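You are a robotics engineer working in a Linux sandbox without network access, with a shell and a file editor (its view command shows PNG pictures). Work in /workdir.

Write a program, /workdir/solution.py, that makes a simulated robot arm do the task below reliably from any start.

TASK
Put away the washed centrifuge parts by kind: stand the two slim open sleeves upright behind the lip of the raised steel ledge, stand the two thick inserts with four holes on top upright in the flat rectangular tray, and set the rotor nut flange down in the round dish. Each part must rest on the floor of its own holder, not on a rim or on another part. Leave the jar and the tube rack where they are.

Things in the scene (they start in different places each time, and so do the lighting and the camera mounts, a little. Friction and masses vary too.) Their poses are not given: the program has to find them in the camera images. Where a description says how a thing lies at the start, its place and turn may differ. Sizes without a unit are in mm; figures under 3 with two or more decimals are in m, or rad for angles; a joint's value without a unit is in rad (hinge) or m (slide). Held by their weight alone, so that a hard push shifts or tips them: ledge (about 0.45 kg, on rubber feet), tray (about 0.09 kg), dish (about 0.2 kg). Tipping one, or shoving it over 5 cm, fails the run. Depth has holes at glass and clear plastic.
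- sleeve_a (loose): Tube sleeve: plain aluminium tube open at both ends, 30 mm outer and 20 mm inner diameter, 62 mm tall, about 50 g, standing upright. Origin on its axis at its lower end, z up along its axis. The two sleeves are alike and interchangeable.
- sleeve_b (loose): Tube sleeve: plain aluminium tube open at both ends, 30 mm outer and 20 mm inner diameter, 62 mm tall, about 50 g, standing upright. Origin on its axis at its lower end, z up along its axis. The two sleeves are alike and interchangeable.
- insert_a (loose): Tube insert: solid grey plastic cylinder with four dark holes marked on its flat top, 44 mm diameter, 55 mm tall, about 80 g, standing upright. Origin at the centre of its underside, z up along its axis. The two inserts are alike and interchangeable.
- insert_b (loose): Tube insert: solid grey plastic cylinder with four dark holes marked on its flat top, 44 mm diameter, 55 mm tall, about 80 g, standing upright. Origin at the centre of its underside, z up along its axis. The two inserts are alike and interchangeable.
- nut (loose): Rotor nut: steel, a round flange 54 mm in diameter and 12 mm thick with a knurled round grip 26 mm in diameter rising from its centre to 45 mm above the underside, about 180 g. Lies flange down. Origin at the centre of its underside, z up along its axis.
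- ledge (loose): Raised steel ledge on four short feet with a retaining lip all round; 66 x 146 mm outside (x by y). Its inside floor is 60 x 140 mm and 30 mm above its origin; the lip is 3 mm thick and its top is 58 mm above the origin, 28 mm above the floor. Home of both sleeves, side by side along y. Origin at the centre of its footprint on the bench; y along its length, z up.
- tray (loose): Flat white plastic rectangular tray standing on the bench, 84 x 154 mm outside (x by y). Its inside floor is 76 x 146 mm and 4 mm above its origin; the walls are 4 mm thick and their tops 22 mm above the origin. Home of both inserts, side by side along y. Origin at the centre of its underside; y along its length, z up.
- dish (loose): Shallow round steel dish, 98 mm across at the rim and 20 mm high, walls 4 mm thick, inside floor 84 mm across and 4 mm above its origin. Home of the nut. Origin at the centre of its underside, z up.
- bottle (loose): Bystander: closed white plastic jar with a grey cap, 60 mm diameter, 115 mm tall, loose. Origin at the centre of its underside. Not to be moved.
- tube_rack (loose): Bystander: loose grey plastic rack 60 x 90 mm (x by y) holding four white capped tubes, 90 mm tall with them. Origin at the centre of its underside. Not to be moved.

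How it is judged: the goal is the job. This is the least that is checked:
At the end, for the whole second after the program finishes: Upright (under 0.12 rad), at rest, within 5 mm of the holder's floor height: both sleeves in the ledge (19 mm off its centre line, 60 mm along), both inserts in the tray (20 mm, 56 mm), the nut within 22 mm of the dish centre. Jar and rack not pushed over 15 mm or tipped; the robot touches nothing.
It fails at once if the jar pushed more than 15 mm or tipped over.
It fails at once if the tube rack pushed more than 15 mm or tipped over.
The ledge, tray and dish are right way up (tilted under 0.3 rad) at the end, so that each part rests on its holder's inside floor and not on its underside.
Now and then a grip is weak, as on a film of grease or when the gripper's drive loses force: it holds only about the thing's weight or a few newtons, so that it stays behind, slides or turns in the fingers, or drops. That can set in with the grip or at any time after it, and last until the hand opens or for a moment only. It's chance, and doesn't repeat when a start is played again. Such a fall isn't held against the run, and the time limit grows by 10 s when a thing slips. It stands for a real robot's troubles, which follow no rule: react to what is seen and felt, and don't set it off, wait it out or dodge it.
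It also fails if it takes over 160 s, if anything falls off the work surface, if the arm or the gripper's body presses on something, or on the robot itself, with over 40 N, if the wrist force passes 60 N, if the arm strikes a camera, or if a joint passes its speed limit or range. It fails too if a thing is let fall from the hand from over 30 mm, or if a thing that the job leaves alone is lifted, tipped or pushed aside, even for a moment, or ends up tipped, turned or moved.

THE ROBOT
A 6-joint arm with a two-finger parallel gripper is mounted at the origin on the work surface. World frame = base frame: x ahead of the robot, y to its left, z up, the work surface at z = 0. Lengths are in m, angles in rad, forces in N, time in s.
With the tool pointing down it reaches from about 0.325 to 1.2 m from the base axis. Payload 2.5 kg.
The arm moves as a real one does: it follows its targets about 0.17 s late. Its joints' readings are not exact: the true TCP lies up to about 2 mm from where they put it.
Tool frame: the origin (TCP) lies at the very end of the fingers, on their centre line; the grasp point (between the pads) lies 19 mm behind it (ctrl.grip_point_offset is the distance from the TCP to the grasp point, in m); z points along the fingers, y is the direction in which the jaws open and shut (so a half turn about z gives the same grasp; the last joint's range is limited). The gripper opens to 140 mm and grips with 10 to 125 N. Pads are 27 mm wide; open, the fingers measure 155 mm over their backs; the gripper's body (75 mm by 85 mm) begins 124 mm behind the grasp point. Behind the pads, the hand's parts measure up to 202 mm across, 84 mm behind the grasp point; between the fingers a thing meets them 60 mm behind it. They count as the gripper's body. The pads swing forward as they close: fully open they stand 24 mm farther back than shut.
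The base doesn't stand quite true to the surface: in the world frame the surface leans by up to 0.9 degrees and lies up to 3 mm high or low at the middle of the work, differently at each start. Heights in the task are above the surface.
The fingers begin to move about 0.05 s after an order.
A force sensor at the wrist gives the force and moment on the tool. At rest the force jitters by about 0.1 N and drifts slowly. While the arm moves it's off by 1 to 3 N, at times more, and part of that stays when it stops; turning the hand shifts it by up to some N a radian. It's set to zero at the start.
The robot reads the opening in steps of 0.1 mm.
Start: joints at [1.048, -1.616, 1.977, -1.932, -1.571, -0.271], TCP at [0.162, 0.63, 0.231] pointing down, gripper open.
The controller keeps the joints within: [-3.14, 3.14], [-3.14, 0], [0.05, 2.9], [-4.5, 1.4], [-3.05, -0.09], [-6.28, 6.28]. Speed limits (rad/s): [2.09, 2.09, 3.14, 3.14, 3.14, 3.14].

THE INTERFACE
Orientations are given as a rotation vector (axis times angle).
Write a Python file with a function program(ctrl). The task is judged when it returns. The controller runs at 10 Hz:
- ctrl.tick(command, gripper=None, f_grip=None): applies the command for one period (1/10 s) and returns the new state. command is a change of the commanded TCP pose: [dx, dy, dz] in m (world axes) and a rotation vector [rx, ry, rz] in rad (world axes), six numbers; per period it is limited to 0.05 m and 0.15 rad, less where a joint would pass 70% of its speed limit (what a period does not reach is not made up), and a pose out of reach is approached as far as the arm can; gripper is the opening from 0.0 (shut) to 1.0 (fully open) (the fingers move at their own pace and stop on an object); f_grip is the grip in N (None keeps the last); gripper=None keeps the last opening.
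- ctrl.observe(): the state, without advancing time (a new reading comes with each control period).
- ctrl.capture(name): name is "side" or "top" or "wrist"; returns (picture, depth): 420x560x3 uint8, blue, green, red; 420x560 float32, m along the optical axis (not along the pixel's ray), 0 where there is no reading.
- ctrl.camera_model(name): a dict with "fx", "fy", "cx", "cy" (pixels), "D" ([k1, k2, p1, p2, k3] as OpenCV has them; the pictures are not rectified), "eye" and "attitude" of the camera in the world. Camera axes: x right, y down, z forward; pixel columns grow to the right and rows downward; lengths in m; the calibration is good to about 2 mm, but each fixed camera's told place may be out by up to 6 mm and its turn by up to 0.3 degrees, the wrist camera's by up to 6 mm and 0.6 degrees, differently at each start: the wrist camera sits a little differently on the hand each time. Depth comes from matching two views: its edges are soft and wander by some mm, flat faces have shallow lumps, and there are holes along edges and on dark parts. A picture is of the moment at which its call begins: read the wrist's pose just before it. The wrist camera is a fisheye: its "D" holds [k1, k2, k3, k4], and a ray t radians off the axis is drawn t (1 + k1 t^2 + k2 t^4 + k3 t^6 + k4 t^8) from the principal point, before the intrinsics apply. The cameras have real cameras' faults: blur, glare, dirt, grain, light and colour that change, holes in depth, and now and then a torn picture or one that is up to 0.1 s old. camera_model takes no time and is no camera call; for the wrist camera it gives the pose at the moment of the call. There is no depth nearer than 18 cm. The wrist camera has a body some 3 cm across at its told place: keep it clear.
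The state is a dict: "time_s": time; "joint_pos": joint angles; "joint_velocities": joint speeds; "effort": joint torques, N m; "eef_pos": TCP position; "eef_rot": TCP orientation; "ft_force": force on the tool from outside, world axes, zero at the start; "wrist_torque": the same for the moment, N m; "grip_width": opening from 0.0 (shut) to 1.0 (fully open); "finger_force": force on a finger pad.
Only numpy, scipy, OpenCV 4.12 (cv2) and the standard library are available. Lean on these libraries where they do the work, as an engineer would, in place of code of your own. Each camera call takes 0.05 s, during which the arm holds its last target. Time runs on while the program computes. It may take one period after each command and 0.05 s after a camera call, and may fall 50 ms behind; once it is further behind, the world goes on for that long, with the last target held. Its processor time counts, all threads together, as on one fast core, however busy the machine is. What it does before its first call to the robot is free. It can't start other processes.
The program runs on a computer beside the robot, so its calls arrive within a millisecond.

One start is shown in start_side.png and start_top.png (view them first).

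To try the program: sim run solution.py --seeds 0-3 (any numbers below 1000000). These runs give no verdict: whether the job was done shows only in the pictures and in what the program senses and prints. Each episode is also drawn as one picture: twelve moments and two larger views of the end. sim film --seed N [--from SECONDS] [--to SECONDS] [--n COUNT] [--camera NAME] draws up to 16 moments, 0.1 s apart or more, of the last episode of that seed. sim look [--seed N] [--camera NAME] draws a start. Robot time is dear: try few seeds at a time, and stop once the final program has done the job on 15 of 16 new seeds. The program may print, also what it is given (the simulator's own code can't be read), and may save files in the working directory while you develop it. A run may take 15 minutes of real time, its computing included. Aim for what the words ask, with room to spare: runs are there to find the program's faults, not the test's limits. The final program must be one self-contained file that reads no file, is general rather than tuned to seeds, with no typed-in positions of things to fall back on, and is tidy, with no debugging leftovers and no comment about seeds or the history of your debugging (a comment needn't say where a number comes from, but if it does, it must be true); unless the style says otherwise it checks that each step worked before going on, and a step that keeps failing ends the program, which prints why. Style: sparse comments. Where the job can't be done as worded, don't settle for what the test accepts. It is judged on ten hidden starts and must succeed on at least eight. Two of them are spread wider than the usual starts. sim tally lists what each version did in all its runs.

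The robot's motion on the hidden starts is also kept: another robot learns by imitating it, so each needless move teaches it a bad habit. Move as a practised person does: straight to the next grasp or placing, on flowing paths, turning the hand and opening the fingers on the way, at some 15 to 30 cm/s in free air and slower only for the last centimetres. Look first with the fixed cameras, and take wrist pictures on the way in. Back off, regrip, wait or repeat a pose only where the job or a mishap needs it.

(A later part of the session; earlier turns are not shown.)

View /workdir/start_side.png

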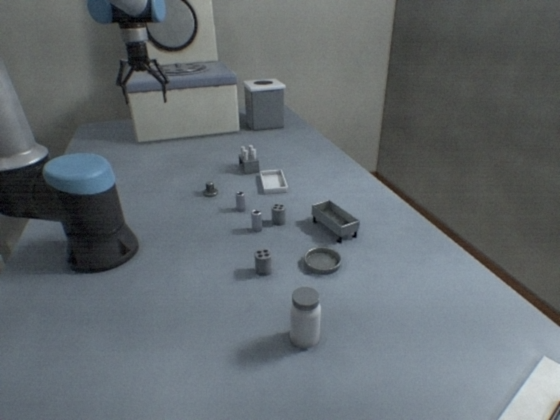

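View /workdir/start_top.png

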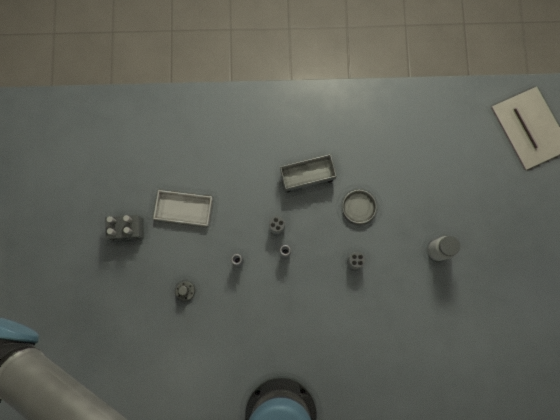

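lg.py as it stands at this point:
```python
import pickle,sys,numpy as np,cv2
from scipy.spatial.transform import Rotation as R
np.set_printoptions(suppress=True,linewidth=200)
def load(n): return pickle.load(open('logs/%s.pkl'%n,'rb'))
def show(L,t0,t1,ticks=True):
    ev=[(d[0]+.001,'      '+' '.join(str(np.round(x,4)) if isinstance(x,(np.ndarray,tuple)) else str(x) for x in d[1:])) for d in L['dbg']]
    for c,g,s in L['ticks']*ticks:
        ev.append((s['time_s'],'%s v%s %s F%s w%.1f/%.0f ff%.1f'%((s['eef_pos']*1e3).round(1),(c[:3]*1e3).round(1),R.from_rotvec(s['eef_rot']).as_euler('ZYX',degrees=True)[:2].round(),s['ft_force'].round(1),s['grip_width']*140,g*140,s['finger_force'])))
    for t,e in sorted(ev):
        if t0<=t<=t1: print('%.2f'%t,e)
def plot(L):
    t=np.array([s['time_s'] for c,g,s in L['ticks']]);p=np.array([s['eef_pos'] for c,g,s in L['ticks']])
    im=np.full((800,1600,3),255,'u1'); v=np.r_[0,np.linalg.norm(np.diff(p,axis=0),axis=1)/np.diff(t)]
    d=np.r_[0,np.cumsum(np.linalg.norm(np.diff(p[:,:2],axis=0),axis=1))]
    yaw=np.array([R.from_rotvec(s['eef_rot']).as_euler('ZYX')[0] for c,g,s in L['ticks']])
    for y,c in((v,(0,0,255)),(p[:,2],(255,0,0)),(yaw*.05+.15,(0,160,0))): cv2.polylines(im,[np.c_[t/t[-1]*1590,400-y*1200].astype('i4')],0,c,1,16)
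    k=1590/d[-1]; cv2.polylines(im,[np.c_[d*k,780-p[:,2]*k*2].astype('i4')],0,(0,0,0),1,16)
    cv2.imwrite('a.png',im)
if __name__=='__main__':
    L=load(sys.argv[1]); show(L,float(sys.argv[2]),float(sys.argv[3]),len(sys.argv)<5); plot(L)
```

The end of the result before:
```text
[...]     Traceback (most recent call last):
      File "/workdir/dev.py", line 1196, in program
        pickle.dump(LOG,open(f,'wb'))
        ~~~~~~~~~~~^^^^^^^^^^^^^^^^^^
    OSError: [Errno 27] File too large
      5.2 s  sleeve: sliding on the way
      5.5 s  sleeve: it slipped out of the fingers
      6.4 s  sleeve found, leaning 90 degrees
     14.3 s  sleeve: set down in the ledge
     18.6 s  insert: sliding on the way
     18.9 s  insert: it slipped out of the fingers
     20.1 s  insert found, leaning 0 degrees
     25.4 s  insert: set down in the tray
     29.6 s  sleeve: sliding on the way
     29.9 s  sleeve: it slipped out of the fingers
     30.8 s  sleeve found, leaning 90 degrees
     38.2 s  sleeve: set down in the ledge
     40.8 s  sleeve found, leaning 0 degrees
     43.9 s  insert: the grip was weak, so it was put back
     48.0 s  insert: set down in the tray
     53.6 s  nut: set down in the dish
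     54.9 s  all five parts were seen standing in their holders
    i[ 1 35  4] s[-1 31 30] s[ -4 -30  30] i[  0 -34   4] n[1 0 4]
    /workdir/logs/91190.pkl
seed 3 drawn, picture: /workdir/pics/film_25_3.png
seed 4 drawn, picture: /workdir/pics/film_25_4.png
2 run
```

```bash
cd /workdir; wc -l work.py p1.py p2.py; python3 lg.py 70825 5 16.2 | cut -c1-130; sim film --seed 3 --from 5 --to 16 --n 16 --camera wrist
```

View /workdir/pics/film_25_3.png

```text
  1166 work.py
   325 p1.py
   752 p2.py
  2243 total
5.08 [429.9 288.2  67.7] v[26.6  6.2 -0. ] [ 7. -0.] F[ 1.3 -2.4 -0.8] w42.4/0 ff29.6
5.08       hold [ 0.001   0.0236 -0.0101]
5.22 [462.1 295.6  67.9] v[22.6  5.2 -0. ] [ 6. -0.] F[-0.1 -3.5 -0.9] w42.4/0 ff29.6
5.33 [481.  300.   67.8] v[16.3  3.8 -0. ] [ 6. -0.] F[ 1.1 -1.8  0.1] w47.7/48 ff0.0
5.33       hold [ 0.0011  0.0297 -0.0071]
5.47 [503.4 305.1  68.1] v[9.5 2.2 4.5] [ 6. -0.] F[ 0.4 -0.6 -1.2] w38.0/0 ff0.0
5.48       hold None
5.62 [516.1 308.   70.3] v[ 3.9  0.9 -3.5] [ 6. -0.] F[ 0.7 -1.   0.5] w1.5/0 ff0.0
5.63       miss dropped [-0.0087 -0.002   0.0374  0.0007 -0.0003]
5.72 [520.2 309.   69.8] v[-4.  -0.5  2.2] [ 6. -0.] F[ 0.8 -0.9  0.2] w9.9/60 ff0.0
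5.83 [519.  309.1  70.8] v[-14.4  -1.8   8. ] [ 6. -0.] F[ 1.8 -1.  -0.9] w34.9/60 ff0.0
5.92 [510.3 308.1  76. ] v[-20.8  -2.6  13.8] [6. 0.] F[ 0.2  0.2 -1.2] w58.6/60 ff0.0
6.08 [491.2 305.8  89. ] v[-14.4  -1.8  13.9] [ 6. -0.] F[ 0.4 -1.6 -0.5] w59.9/60 ff0.0
6.17 [479.6 304.4  99. ] v[-4.  -0.5  8.4] [6. 0.] F[-0.9 -2.3  0.1] w59.9/60 ff0.0
6.28 [472.1 303.5 108.1] v[-0.  -0.   2.6] [ 6. -0.] F[-0.7 -0.5  0.2] w59.9/60 ff0.0
6.42 [467.8 302.9 115.1] v[0.  0.  0.2] [ 6. -0.] F[ 0.2 -1.1 -0.1] w59.9/60 ff0.0
6.53 [466.9 302.8 116.6] v[0. 0. 0.] [ 6. -0.] F[-0.2 -1.  -0.1] w59.9/60 ff0.0
6.62 [466.6 302.7 117.2] v[0. 0. 0.] [ 6. -0.] F[ 0.2 -0.8 -0. ] w59.9/60 ff0.0
6.63       ident [0.568  0.2376 0.0254] [-0.9995 -0.0313  0.0019]
6.78 [466.4 302.7 117.4] v[0. 0. 0.] [ 6. -0.] F[ 0.2 -0.8 -0. ] w59.9/60 ff0.0
6.78       ident [0.5109 0.23   0.0251] [ 0.9998 -0.0104  0.0142]
6.92 [466.4 302.7 117.4] v[0. 0. 0.] [ 6. -0.] F[ 0.2 -1.  -0.1] w59.9/60 ff0.0
6.93       ident [0.5111 0.2288 0.025 ] [0.9993 0.0306 0.021 ]
7.22 [466.5 302.6 117.4] v[ 1.  -0.4  0. ] [ 6. -0.] F[ 0.3 -0.8 -0.1] w59.9/60 ff0.0
7.33 [467.4 302.3 117.4] v[ 4.4 -1.7  0. ] [ 6. -0.] F[-0.2 -1.2 -0. ] w59.9/60 ff0.0
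7.42 [470.5 301.  117.4] v[10.1 -4.   0. ] [6. 0.] F[-0.5 -0.3 -0.3] w59.9/60 ff0.0
7.58 [480.  297.3 117.4] v[16.9 -6.6  0. ] [6. 0.] F[-0.7 -0.6 -0.5] w59.9/60 ff0.0
7.67 [491.8 292.8 117.5] v[22.6 -8.9  0. ] [6. 0.] F[-1.4 -1.6 -0. ] w59.9/60 ff0.0
7.78 [510.  285.9 117.6] v[ 26.  -10.2   0. ] [ 6. -0.] F[-1.4 -2.5 -0.3] w59.9/60 ff0.0
7.92 [539.2 274.4 117.7] v[ 27.  -10.6   0. ] [ 6. -0.] F[-1.5 -0.8  0.8] w59.9/60 ff0.0
8.03 [560.5 266.1 117.7] v[ 26.2 -10.3   0. ] [6. 0.] F[-1.5 -0.7  0.6] w59.9/60 ff0.0
8.12 [584.5 256.8 117.8] v[23.2 -9.1  0. ] [ 6. -0.] F[ 0.6 -1.8  1. ] w59.9/60 ff0.0
8.28 [614.6 244.7 117.7] v[17.9 -7.   0. ] [ 6. -0.] F[-0.7 -0.1  0.5] w59.9/60 ff0.0
8.38 [630.4 238.3 117.6] v[11.3 -4.4  0. ] [ 6. -0.] F[ 0.5 -2.   0.9] w59.9/60 ff0.0
8.47 [643.6 233.  117.1] v[ 5.4 -2.1 -5. ] [ 6. -0.] F[ 1.2 -1.5  1.1] w59.9/60 ff0.0
8.62 [654.7 228.5 113.1] v[ 1.6 -0.6 -9.6] [ 6. -0.] F[ 0.8 -1.1  0.7] w59.9/60 ff0.0
8.72 [657.8 227.3 107.7] v[ 0.2 -0.1 -2.5] [ 6. -0.] F[ 0.9 -1.1 -0.9] w59.9/60 ff0.0
8.82 [659.  226.7 103.3] v[0. 0. 0.] [6. 0.] F[-0.2 -1.  -0.8] w59.9/60 ff0.0
8.83       grasp insert [0.5119 0.2288 0.0253] [0.026  0.7828 0.0358 0.007  0.068 ]
9.07 [659.7 226.4 100.5] v[-0.9  0.   0. ] [6. 0.] F[ 0.3 -0.8 -0.2] w59.9/60 ff0.0
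9.18 [658.9 226.5 100.4] v[-3.5  0.1  0. ] [6. 0.] F[ 0.2 -1.2  0.2] w59.9/60 ff0.0
9.32 [655.8 226.5 100.2] v[-7.   0.2  0. ] [6. 2.] F[-0.4 -1.9 -0.1] w59.9/60 ff0.0
9.43 [651.1 226.7 100. ] v[-9.6  0.3  0. ] [6. 3.] F[-0.7 -1.2  0.1] w59.9/60 ff0.0
9.53 [643.7 226.9  99.8] v[-10.5   0.3   0. ] [6. 6.] F[ 0.1 -1.7  0.8] w67.3/68 ff0.0
9.68 [632.1 227.2  99.8] v[-10.5   0.3   0. ] [ 5. 11.] F[-0.2 -1.9  0.5] w68.0/68 ff0.0
9.78 [623.5 227.4  99.6] v[-10.5   0.3   0. ] [ 5. 14.] F[ 0.  -0.7  0.3] w68.0/68 ff0.0
9.88 [613.9 227.7  99.5] v[-10.5   0.3   0. ] [ 4. 18.] F[ 0.4 -1.4 -0.3] w68.0/68 ff0.0
10.03 [600.9 228.   99.7] v[-10.5   0.3   0. ] [ 4. 23.] F[-0.3 -0.2 -0.7] w68.0/68 ff0.0
10.12 [592.1 228.3  99.7] v[-10.5   0.3   0. ] [ 3. 26.] F[-0.6 -0.2 -0.7] w68.0/68 ff0.0
10.22 [582.3 228.5  99.6] v[-10.5   0.3   0. ] [ 3. 30.] F[ 0.5 -1.4 -0. ] w68.0/68 ff0.0
10.32 [572.2 228.8  99.1] v[-9.8  0.3 -5. ] [ 3. 34.] F[-0.5 -2.3 -0.3] w68.0/68 ff0.0
10.47 [559.8 229.1  95.2] v[ -7.4   0.2 -10. ] [ 2. 38.] F[-0.4 -1.  -0.5] w68.0/68 ff0.0
10.57 [553.4 229.3  88.7] v[ -4.1   0.1 -15. ] [ 2. 41.] F[ 0.1 -1.  -0.6] w68.0/68 ff0.0
10.72 [546.8 229.5  74.1] v[ -0.2   0.4 -15.9] [ 2. 43.] F[ 0.8 -1.  -1.5] w68.0/68 ff0.0
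10.82 [545.4 229.7  62.2] v[  0.2   0.1 -16. ] [ 2. 44.] F[-0.7 -0.1 -0.4] w68.0/68 ff0.0
10.97 [544.5 230.   43.9] v[  0.2   0.2 -13.7] [ 2. 45.] F[ 0.5 -1.2 -0.4] w68.0/68 ff0.0
11.07 [544.5 230.2  33.1] v[ 0.1  0.1 -5.1] [ 1. 45.] F[-0.4 -0.5 -2. ] w68.0/68 ff0.0
11.18 [544.4 230.3  25.4] v[0. 0. 0.] [ 1. 45.] F[-0.1 -0.8 -1.9] w68.0/68 ff0.0
11.28 [544.4 230.3  21.8] v[0. 0. 0.] [ 1. 45.] F[-0.2 -1.  -1.4] w68.0/68 ff0.0
11.38 [544.5 230.4  20.5] v[0. 0. 0.] [ 1. 45.] F[ 0.  -0.9 -0.8] w68.0/68 ff0.0
11.47 [544.5 230.4  20. ] v[0. 0. 0.] [ 1. 45.] F[-0.3 -1.  -1. ] w58.1/0 ff0.0
11.57 [544.6 230.3  20.1] v[0. 0. 0.] [ 1. 45.] F[-0.9 -1.3  6.7] w44.8/0 ff29.2
11.68 [544.6 230.4  20.1] v[0. 0. 0.] [ 1. 45.] F[-1.  -1.5  7.1] w44.8/0 ff29.2
11.78 [544.5 230.4  20.3] v[0.  0.  2.2] [ 1. 45.] F[-0.7 -1.1  1.5] w44.8/0 ff29.4
11.88 [544.4 230.4  21.7] v[0. 0. 8.] [ 1. 45.] F[ 0.2 -0.8 -3.4] w44.7/0 ff29.7
11.97 [544.3 230.3  27.1] v[ 0.   0.  13.8] [ 1. 45.] F[-0.  -0.7 -4.2] w44.7/0 ff29.9
11.98       hold [-0.0238  0.0208  0.6912]
12.12 [544.5 230.4  40.2] v[-0.   0.3 15.5] [ 1. 45.] F[ 0.4 -1.  -2.8] w44.7/0 ff29.8
12.22 [544.5 230.6  51.3] v[-0.2  1.3 12.5] [ 2. 45.] F[-0.4 -1.4 -2.3] w44.7/0 ff29.8
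12.32 [544.7 231.5  62.9] v[-0.3  2.5  6.7] [ 2. 44.] F[ 0.6 -1.  -1.9] w44.7/0 ff29.8
12.33       hold None
12.47 [544.4 233.9  74.4] v[-0.4  3.4  1.7] [ 2. 41.] F[ 0.2 -1.9 -2.4] w44.7/0 ff29.7
12.57 [544.1 236.3  77.6] v[-0.5  3.8  0. ] [ 3. 38.] F[ 0.7 -1.2 -2.8] w44.7/0 ff29.7
12.68 [543.6 239.5  78.9] v[-0.5  3.8  0. ] [ 3. 35.] F[ 0.6 -0.5 -2.2] w44.7/0 ff29.7
12.68       hold None
12.82 [542.8 244.1  79.8] v[-0.5  3.8  0. ] [ 4. 30.] F[ 0.2 -1.4 -2.8] w44.7/0 ff29.7
12.93 [542.6 247.2  79.7] v[-0.5  3.8  0. ] [ 5. 27.] F[ 1.5 -0.5 -3.1] w44.7/0 ff29.7
13.03 [542.2 250.7  79.6] v[-0.5  3.8  0. ] [ 6. 23.] F[ 1.  -1.  -1.8] w44.7/0 ff29.7
13.03       hold None
13.18 [541.5 255.4  79.8] v[-0.5  3.8  0. ] [ 7. 18.] F[ 0.7 -1.  -2.5] w44.7/0 ff29.7
13.28 [541.3 258.5  79.7] v[-0.5  3.8  0. ] [ 8. 15.] F[ 0.2 -2.4 -2.3] w44.7/0 ff29.7
13.38 [541.  262.   79.6] v[-0.5  3.8  0. ] [ 8. 11.] F[ 1.3 -1.8 -0.5] w44.7/0 ff29.7
13.38       hold None
13.53 [540.2 266.7  79.6] v[-0.5  3.8  0. ] [9. 6.] F[ 0.6 -1.7 -3.2] w44.7/0 ff29.7
13.62 [540.2 269.8  79.6] v[-0.5  3.8  0. ] [10.  3.] F[ 0.5 -2.1 -2.7] w44.7/0 ff29.7
13.72 [539.8 273.3  79.5] v[-0.5  3.8  0. ] [11. -1.] F[-0.1 -1.3 -2.4] w44.7/0 ff29.7
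13.73       hold None
13.88 [539.  278.   79.4] v[-0.5  3.8 -0. ] [12. -6.] F[-0.1 -2.  -1.7] w44.7/0 ff29.7
13.97 [539.  281.2  79.5] v[-0.5  3.8 -0. ] [12. -9.] F[-0.2 -0.4 -1.8] w44.7/0 ff29.7
14.07 [538.8 284.7  79.2] v[-0.5  3.8 -0. ] [ 13. -13.] F[-1.5 -0.8 -0.9] w44.7/0 ff29.7
14.08       hold None
14.22 [537.9 289.3  79.1] v[-0.5  3.8 -0. ] [ 14. -18.] F[ 0.5 -1.7 -1.4] w44.7/0 ff29.7
14.32 [538.  292.5  79.2] v[-0.5  3.8 -0. ] [ 15. -21.] F[ 0.6 -0.7 -1.6] w44.7/0 ff29.7
14.43 [537.8 296.   78.9] v[-0.5  3.8 -0. ] [ 16. -25.] F[ 0.5 -0.8 -1.3] w44.7/0 ff29.7
14.43       hold None
14.57 [536.9 300.6  78.7] v[-0.5  3.8 -0. ] [ 17. -30.] F[ 0.3 -1.5 -1.2] w44.7/0 ff29.7
14.68 [537.  303.8  78.9] v[-0.4  3.6 -0. ] [ 17. -33.] F[ 0.2 -1.8 -1.7] w44.7/0 ff29.7
14.78 [536.8 307.2  78.1] v[-0.3  2.9 -5. ] [ 18. -37.] F[-0.  -0.9 -0.9] w44.7/0 ff29.7
14.78       hold None
14.93 [535.8 310.9  74.1] v[ -0.2   1.7 -10.1] [ 19. -41.] F[-0.8 -1.3 -0.9] w44.7/0 ff29.6
15.03 [535.6 312.7  67.9] v[ -0.1   0.7 -13.2] [ 19. -43.] F[-0.8 -1.8 -1.5] w44.7/0 ff29.6
15.12 [535.2 313.7  58.4] v[-0.   0.1 -7.9] [ 19. -44.] F[ 0.4 -0.8 -1.3] w44.7/0 ff29.6
15.13       hold None
15.28 [534.6 314.3  47.2] v[ 0.   0.  -4.7] [ 20. -45.] F[-0.5 -1.5  0.5] w44.7/0 ff29.8
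15.38 [536.1 314.8  44.7] v[ 0.   0.  -2.8] [ 20. -45.] F[-6.4 -3.5 35.9] w44.7/0 ff31.8
15.47 [536.9 315.   43. ] v[1.6 0.2 8.3] [ 20. -45.] F[-3.6 -2.6 33.6] w44.7/0 ff29.3
15.48       miss touched [ 0.0024  0.0004  0.0087  0.0012 -0.0068]
15.57 [536.7 314.9  43.7] v[-0.4 -0.1  0. ] [ 20. -45.] F[ 1.6 -1.7  7.5] w44.5/0 ff29.1
15.68 [535.7 314.7  44. ] v[-0.8 -0.1  0. ] [ 20. -45.] F[ 0.5 -0.9 -0.5] w44.5/0 ff29.6
15.78 [535.2 314.7  44.1] v[-0.4 -0.1 -5. ] [ 20. -45.] F[ 0.5 -1.  -0.1] w44.4/0 ff29.7
15.88 [535.8 314.9  43.3] v[ 0.  0. -3.] [ 20. -45.] F[-2.4 -2.1 25.5] w44.5/0 ff31.5
15.97 [537.  315.1  43. ] v[1.3 0.3 6.7] [ 20. -45.] F[-3.9 -1.7 35.4] w44.5/0 ff32.6
15.98       miss touched [ 0.0026  0.0006  0.0087  0.0015 -0.0084]
16.07 [536.8 315.1  43.5] v[-0.3 -0.1  0. ] [ 20. -45.] F[ 0.3 -1.2 14.2] w44.5/0 ff30.7
16.18 [536.2 314.9  43.7] v[-0.7 -0.2  0. ] [ 20. -45.] F[ 1.3 -1.2  6.2] w44.4/0 ff30.0
picture: /workdir/pics/part_1_3.png
```

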